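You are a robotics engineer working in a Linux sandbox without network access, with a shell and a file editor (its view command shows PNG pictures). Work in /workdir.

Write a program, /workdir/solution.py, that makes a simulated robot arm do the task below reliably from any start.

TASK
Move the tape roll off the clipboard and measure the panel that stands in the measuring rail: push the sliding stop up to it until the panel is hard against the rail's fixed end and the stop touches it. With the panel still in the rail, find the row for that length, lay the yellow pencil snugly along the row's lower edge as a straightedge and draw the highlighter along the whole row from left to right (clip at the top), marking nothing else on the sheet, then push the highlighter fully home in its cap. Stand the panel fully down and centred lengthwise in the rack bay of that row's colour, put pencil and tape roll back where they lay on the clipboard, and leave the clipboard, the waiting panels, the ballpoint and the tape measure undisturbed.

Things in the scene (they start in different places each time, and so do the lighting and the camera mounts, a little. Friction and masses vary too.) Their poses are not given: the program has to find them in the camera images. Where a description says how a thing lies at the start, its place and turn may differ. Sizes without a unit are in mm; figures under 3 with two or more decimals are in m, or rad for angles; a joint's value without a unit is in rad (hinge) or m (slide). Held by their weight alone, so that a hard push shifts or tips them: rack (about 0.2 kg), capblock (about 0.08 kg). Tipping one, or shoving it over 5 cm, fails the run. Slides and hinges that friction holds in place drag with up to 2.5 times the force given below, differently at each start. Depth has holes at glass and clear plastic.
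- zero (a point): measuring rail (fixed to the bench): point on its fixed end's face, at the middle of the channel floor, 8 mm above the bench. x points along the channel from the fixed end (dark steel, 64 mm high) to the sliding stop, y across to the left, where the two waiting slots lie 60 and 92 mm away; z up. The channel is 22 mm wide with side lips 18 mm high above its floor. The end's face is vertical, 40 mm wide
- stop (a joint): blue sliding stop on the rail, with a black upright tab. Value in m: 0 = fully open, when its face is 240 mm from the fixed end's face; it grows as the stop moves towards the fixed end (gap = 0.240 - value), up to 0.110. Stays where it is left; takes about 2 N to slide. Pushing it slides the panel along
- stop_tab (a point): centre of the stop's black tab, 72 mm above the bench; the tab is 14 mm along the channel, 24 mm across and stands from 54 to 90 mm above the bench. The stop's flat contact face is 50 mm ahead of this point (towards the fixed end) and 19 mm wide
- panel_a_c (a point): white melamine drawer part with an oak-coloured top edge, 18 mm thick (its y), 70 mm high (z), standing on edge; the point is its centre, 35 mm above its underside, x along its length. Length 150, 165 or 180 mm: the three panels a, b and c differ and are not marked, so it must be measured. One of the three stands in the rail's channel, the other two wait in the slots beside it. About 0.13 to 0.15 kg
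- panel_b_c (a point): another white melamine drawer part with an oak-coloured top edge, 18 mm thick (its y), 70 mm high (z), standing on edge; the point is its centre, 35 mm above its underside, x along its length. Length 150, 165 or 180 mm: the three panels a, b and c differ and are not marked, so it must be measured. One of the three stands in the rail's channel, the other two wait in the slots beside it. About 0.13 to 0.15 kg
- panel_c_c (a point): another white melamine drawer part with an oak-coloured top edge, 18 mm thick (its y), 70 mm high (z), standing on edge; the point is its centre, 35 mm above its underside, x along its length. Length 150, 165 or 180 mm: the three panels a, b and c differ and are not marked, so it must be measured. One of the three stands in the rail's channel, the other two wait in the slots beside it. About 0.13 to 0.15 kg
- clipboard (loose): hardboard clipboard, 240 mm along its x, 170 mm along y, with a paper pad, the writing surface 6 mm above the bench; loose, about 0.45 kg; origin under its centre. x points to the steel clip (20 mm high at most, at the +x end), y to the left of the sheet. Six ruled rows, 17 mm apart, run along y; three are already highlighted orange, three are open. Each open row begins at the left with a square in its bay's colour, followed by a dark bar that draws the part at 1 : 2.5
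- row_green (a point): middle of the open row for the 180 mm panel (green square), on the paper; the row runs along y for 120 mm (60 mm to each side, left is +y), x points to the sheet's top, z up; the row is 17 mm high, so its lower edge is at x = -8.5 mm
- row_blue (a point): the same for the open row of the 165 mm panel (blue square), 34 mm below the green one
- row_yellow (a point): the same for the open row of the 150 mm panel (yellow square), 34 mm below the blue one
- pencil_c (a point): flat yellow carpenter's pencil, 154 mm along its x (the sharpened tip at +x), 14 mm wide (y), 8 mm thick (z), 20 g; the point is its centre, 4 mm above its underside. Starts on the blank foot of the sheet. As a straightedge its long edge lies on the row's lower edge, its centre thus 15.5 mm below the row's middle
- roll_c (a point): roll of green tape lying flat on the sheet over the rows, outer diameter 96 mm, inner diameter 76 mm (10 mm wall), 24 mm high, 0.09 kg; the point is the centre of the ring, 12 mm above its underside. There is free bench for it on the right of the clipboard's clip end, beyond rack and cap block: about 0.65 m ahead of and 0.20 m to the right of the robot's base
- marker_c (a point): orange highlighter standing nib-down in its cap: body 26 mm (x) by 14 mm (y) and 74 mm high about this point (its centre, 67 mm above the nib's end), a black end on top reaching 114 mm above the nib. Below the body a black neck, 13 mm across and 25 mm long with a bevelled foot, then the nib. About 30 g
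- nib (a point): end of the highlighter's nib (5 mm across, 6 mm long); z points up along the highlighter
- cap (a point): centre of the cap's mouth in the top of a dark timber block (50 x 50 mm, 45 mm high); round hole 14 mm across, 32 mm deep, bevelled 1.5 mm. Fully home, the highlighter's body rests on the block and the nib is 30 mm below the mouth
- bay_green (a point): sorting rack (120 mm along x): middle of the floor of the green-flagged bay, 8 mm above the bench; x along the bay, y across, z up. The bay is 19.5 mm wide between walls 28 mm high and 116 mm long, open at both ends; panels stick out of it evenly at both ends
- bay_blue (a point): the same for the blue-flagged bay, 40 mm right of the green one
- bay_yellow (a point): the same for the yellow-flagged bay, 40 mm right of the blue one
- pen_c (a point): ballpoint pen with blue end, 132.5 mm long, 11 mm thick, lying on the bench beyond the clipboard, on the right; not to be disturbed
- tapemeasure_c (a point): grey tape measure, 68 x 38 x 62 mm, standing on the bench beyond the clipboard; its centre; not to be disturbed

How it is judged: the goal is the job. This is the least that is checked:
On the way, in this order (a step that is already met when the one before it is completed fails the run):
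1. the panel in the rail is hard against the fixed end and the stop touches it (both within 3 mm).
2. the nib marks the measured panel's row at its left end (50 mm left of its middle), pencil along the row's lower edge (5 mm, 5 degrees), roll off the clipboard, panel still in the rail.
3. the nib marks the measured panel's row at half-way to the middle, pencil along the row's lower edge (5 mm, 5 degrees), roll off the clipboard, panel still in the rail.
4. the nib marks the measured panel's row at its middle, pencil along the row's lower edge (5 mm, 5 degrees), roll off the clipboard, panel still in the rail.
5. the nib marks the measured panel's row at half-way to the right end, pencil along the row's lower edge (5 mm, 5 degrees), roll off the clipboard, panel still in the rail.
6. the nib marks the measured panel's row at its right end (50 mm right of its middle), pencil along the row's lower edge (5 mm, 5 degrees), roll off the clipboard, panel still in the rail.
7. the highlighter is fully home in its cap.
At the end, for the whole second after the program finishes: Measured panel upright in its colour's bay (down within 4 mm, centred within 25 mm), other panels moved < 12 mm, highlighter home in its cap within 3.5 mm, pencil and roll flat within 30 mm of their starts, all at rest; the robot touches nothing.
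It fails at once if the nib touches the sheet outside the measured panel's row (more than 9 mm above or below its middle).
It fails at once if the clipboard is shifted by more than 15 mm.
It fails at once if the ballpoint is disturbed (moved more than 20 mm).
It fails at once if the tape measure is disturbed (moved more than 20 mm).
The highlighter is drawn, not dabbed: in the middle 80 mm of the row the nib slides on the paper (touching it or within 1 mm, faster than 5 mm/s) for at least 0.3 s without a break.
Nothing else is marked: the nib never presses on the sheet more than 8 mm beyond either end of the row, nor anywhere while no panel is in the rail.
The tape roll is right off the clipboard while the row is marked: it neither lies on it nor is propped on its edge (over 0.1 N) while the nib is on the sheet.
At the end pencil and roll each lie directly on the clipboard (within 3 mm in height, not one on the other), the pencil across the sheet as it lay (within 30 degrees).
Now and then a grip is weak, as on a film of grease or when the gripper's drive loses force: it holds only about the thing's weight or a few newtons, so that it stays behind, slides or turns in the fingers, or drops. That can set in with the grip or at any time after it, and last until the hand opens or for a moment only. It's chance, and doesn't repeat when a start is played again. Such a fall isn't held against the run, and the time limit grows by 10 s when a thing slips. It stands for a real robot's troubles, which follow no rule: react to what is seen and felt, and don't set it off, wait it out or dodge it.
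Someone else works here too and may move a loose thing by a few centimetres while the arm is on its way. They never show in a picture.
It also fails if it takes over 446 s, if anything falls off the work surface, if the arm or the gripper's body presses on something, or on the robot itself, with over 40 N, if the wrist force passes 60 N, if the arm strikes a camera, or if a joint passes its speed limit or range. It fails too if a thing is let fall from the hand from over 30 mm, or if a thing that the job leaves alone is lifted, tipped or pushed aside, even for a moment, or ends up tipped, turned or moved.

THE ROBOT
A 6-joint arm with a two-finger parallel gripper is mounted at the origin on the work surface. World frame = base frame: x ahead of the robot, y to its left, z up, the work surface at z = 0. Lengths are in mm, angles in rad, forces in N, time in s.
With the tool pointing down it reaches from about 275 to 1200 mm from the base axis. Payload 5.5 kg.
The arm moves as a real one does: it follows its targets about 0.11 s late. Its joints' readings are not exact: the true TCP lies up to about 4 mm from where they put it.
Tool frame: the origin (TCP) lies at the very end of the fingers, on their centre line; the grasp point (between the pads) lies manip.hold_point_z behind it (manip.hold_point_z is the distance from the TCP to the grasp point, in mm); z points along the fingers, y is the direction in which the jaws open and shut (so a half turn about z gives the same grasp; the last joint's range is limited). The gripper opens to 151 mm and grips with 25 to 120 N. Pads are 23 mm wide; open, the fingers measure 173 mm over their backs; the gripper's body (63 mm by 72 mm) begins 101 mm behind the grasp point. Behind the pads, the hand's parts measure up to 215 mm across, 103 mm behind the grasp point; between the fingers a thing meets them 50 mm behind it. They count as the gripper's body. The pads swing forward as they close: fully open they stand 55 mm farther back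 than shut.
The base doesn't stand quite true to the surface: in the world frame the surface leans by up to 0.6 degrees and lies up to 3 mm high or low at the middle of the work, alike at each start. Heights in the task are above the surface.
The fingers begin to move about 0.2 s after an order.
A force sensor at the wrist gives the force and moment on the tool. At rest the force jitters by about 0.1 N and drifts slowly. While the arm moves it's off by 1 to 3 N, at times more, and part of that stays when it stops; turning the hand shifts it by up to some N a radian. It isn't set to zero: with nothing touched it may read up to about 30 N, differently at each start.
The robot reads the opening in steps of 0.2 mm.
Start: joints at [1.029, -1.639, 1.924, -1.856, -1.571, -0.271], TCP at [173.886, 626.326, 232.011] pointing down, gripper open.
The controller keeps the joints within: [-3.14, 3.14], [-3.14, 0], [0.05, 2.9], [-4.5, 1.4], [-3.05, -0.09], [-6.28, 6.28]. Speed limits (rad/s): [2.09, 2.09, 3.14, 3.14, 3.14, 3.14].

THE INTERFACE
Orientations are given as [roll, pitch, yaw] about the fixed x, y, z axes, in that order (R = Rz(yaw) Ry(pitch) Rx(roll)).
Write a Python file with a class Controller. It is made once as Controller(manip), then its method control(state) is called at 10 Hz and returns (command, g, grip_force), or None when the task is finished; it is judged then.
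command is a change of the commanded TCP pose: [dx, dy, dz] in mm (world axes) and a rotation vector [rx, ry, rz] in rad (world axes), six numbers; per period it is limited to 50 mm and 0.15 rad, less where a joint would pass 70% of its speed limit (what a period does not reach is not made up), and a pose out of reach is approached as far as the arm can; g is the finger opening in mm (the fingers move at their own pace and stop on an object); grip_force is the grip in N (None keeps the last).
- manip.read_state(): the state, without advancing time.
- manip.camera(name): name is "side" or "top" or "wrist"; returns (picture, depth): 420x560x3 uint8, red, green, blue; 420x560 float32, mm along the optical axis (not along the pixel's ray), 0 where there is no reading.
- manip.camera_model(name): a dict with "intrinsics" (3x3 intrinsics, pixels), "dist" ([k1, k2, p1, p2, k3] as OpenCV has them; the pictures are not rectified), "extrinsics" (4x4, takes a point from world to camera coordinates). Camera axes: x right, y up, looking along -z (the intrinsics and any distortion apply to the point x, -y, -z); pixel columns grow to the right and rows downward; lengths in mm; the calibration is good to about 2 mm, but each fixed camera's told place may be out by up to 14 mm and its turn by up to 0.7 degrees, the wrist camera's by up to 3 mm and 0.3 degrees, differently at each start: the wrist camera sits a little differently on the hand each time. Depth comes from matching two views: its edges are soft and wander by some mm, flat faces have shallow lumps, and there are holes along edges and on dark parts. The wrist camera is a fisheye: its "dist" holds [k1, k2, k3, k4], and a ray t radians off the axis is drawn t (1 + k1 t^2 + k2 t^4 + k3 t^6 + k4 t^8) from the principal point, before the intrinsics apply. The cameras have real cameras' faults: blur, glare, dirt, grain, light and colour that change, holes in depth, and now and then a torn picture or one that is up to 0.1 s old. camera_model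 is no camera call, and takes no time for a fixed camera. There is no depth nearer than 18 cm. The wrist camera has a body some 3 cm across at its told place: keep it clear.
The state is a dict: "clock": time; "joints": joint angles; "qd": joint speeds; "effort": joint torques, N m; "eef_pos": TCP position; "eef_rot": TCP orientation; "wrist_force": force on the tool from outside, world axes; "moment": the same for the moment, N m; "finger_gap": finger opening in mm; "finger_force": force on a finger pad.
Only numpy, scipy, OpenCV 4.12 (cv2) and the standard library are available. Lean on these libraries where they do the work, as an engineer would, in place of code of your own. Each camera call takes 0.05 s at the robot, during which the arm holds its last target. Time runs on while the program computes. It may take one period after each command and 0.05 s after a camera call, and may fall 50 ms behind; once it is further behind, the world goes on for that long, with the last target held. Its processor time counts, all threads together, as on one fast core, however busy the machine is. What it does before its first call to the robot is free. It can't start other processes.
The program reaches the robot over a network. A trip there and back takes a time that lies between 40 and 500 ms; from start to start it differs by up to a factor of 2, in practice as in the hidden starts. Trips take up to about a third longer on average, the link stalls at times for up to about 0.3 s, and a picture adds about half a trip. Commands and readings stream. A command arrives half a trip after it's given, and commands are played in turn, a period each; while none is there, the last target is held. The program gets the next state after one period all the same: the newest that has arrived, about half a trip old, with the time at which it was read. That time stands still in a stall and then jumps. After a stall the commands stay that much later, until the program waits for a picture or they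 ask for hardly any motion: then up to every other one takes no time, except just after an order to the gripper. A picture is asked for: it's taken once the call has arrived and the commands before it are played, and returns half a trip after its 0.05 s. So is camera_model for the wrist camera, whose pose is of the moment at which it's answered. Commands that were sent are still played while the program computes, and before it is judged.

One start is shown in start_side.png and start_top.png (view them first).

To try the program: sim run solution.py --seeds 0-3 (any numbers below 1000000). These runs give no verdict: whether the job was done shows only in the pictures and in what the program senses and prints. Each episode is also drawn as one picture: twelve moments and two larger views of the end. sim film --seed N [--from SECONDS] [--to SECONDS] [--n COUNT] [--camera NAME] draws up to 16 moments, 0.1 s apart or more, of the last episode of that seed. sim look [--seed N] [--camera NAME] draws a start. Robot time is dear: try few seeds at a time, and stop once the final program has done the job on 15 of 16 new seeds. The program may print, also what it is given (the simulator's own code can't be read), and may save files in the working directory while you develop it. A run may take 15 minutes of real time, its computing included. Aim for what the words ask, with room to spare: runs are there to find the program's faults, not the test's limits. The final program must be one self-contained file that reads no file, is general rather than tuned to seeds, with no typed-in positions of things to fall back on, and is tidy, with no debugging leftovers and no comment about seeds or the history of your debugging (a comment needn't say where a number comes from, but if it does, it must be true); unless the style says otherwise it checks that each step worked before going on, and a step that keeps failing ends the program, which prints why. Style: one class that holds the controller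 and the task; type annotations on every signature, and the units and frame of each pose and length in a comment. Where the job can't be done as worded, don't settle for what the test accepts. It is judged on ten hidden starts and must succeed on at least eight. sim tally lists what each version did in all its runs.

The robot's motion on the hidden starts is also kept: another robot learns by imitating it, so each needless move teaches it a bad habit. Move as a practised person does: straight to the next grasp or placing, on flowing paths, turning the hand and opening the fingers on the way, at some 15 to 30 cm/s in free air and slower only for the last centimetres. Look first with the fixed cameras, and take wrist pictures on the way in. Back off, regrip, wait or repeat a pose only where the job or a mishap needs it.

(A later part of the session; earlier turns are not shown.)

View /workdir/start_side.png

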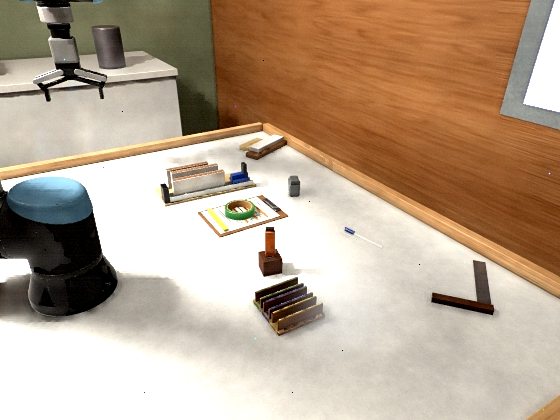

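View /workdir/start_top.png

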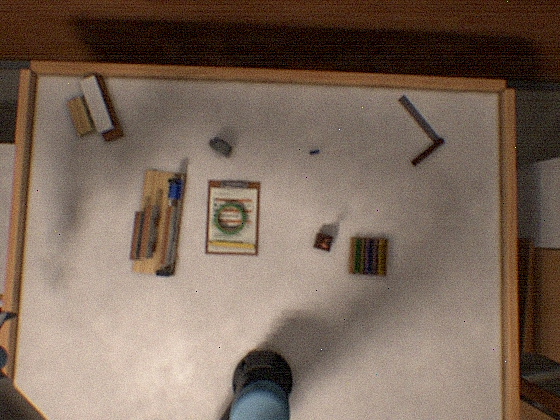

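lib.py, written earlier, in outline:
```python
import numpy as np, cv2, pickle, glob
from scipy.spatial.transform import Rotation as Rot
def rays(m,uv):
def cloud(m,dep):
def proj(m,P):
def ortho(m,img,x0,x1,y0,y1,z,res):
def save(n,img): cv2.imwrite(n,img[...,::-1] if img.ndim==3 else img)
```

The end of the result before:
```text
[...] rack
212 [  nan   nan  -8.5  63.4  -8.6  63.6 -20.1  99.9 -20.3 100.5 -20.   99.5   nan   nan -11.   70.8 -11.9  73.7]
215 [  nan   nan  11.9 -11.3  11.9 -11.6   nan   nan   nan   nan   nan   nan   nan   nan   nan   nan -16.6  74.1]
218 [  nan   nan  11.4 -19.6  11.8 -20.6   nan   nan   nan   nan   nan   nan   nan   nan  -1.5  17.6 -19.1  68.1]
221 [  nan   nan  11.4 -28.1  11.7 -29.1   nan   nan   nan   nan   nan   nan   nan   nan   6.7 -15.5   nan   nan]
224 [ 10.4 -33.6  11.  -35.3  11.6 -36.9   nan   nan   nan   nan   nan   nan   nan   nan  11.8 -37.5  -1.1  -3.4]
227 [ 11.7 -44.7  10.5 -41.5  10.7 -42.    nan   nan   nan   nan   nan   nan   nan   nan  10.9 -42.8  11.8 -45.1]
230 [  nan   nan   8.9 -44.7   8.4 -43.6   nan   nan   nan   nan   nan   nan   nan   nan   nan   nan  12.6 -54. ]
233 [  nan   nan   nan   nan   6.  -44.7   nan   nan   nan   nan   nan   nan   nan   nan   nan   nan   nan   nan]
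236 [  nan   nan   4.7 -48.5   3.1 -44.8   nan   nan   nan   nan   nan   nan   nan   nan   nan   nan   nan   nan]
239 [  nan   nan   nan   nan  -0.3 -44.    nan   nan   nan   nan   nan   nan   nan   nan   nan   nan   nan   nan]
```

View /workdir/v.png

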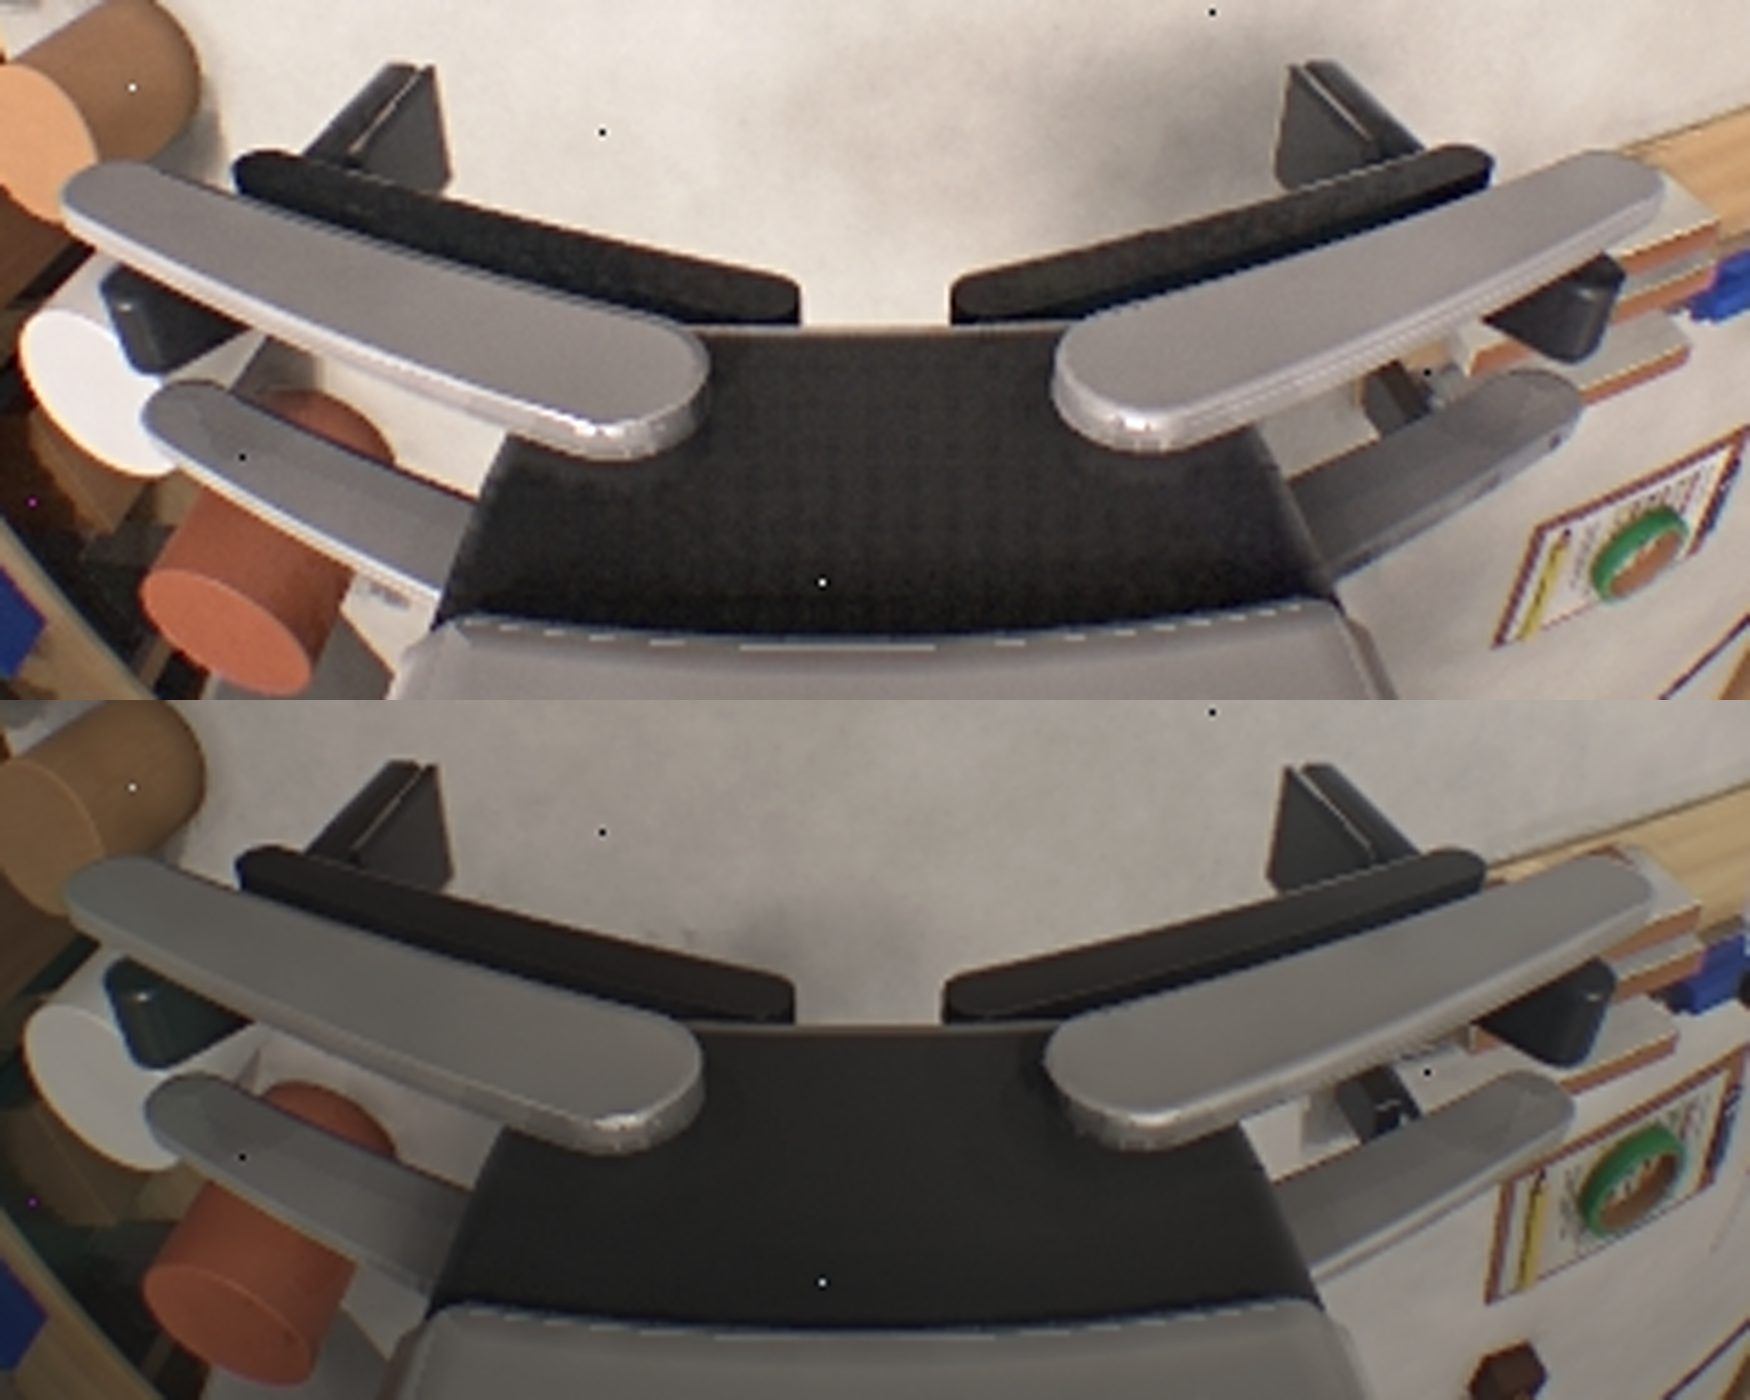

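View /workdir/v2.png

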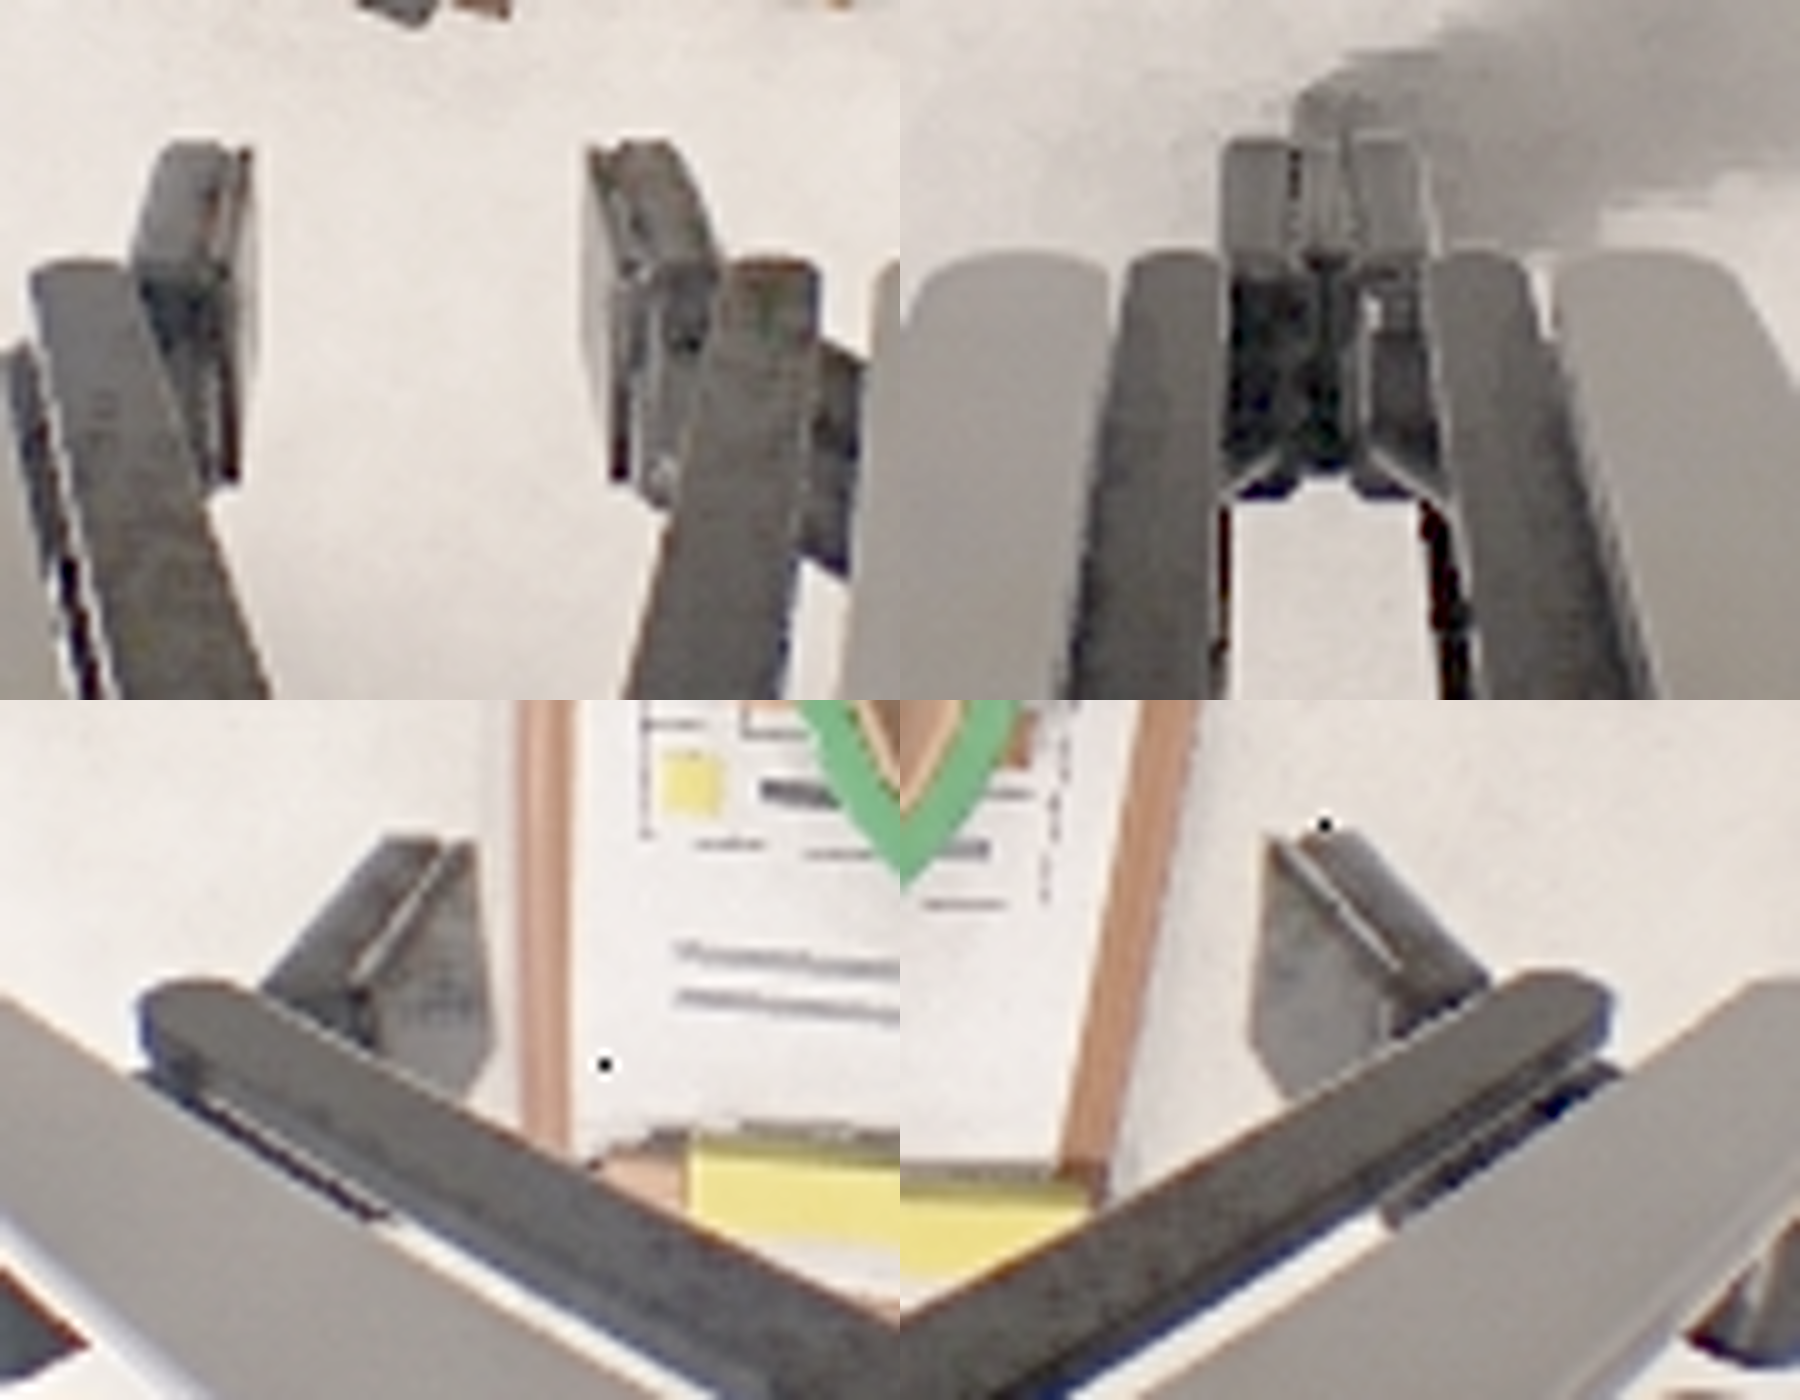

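```bash
cd /workdir; cat > a6.py <<'E'
from lib import *
o=pickle.load(open('d/w_0.pk','rb'));V=o['views'];rail,roll,rack,mk=o['coarse']
def oro(n,pose,x0,x1,y0,y1,z,res):
    im,d,m=V[n][:3]
    X,Y=np.meshgrid(np.arange(x1,x0,-res),np.arange(y1,y0,-res),indexing='ij');c,s=np.cos(pose[2]),np.sin(pose[2])
    x=pose[0]+c*X-s*Y;y=pose[1]+s*X+c*Y
    zz=z+2.6-0.012*(x-426)+0.006*(y+93)
    uv=proj(m,np.c_[x.ravel(),y.ravel(),zz.ravel()]).reshape(*X.shape,2).astype(np.float32)
    r=cv2.remap(im,uv[...,0],uv[...,1],cv2.INTER_CUBIC)
    for a in range(-300,300,10):
        i=int((x1-a)/res);j=int((y1-a)/res);L=14 if a%50==0 else 6
        cv2.line(r,(0,i),(L,i),(255,0,0));cv2.line(r,(j,0),(j,L),(255,0,0))
        if a%50==0: cv2.putText(r,str(a),(15,i+4),0,.4,(255,0,0));cv2.putText(r,str(a),(j-8,26),0,.4,(255,0,0))
    return r
save('v.png',np.hstack([oro('rail90',rail,-160,200,-40,125,z,1/3) for z in (8,64,78)]+[oro('rail0',rail,-160,200,-40,60,90,1/3)]))
save('v2.png',np.vstack([np.hstack([oro(n,(645,-88,-.075),-130,130,-100,100,6,.25) for n in('roll0','roll90')])]))
save('v3.png',np.vstack([np.hstack([oro(n,rack,-75,75,-75,75,36,.2) for n in('mk','rack')]),np.hstack([oro('mk',(392,-195,-.3),-50,50,-50,50,z,.2) for z in(45,119,129)])]))
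E
python3 a6.py
```

View /workdir/v.png

View /workdir/v2.png

View /workdir/v3.png

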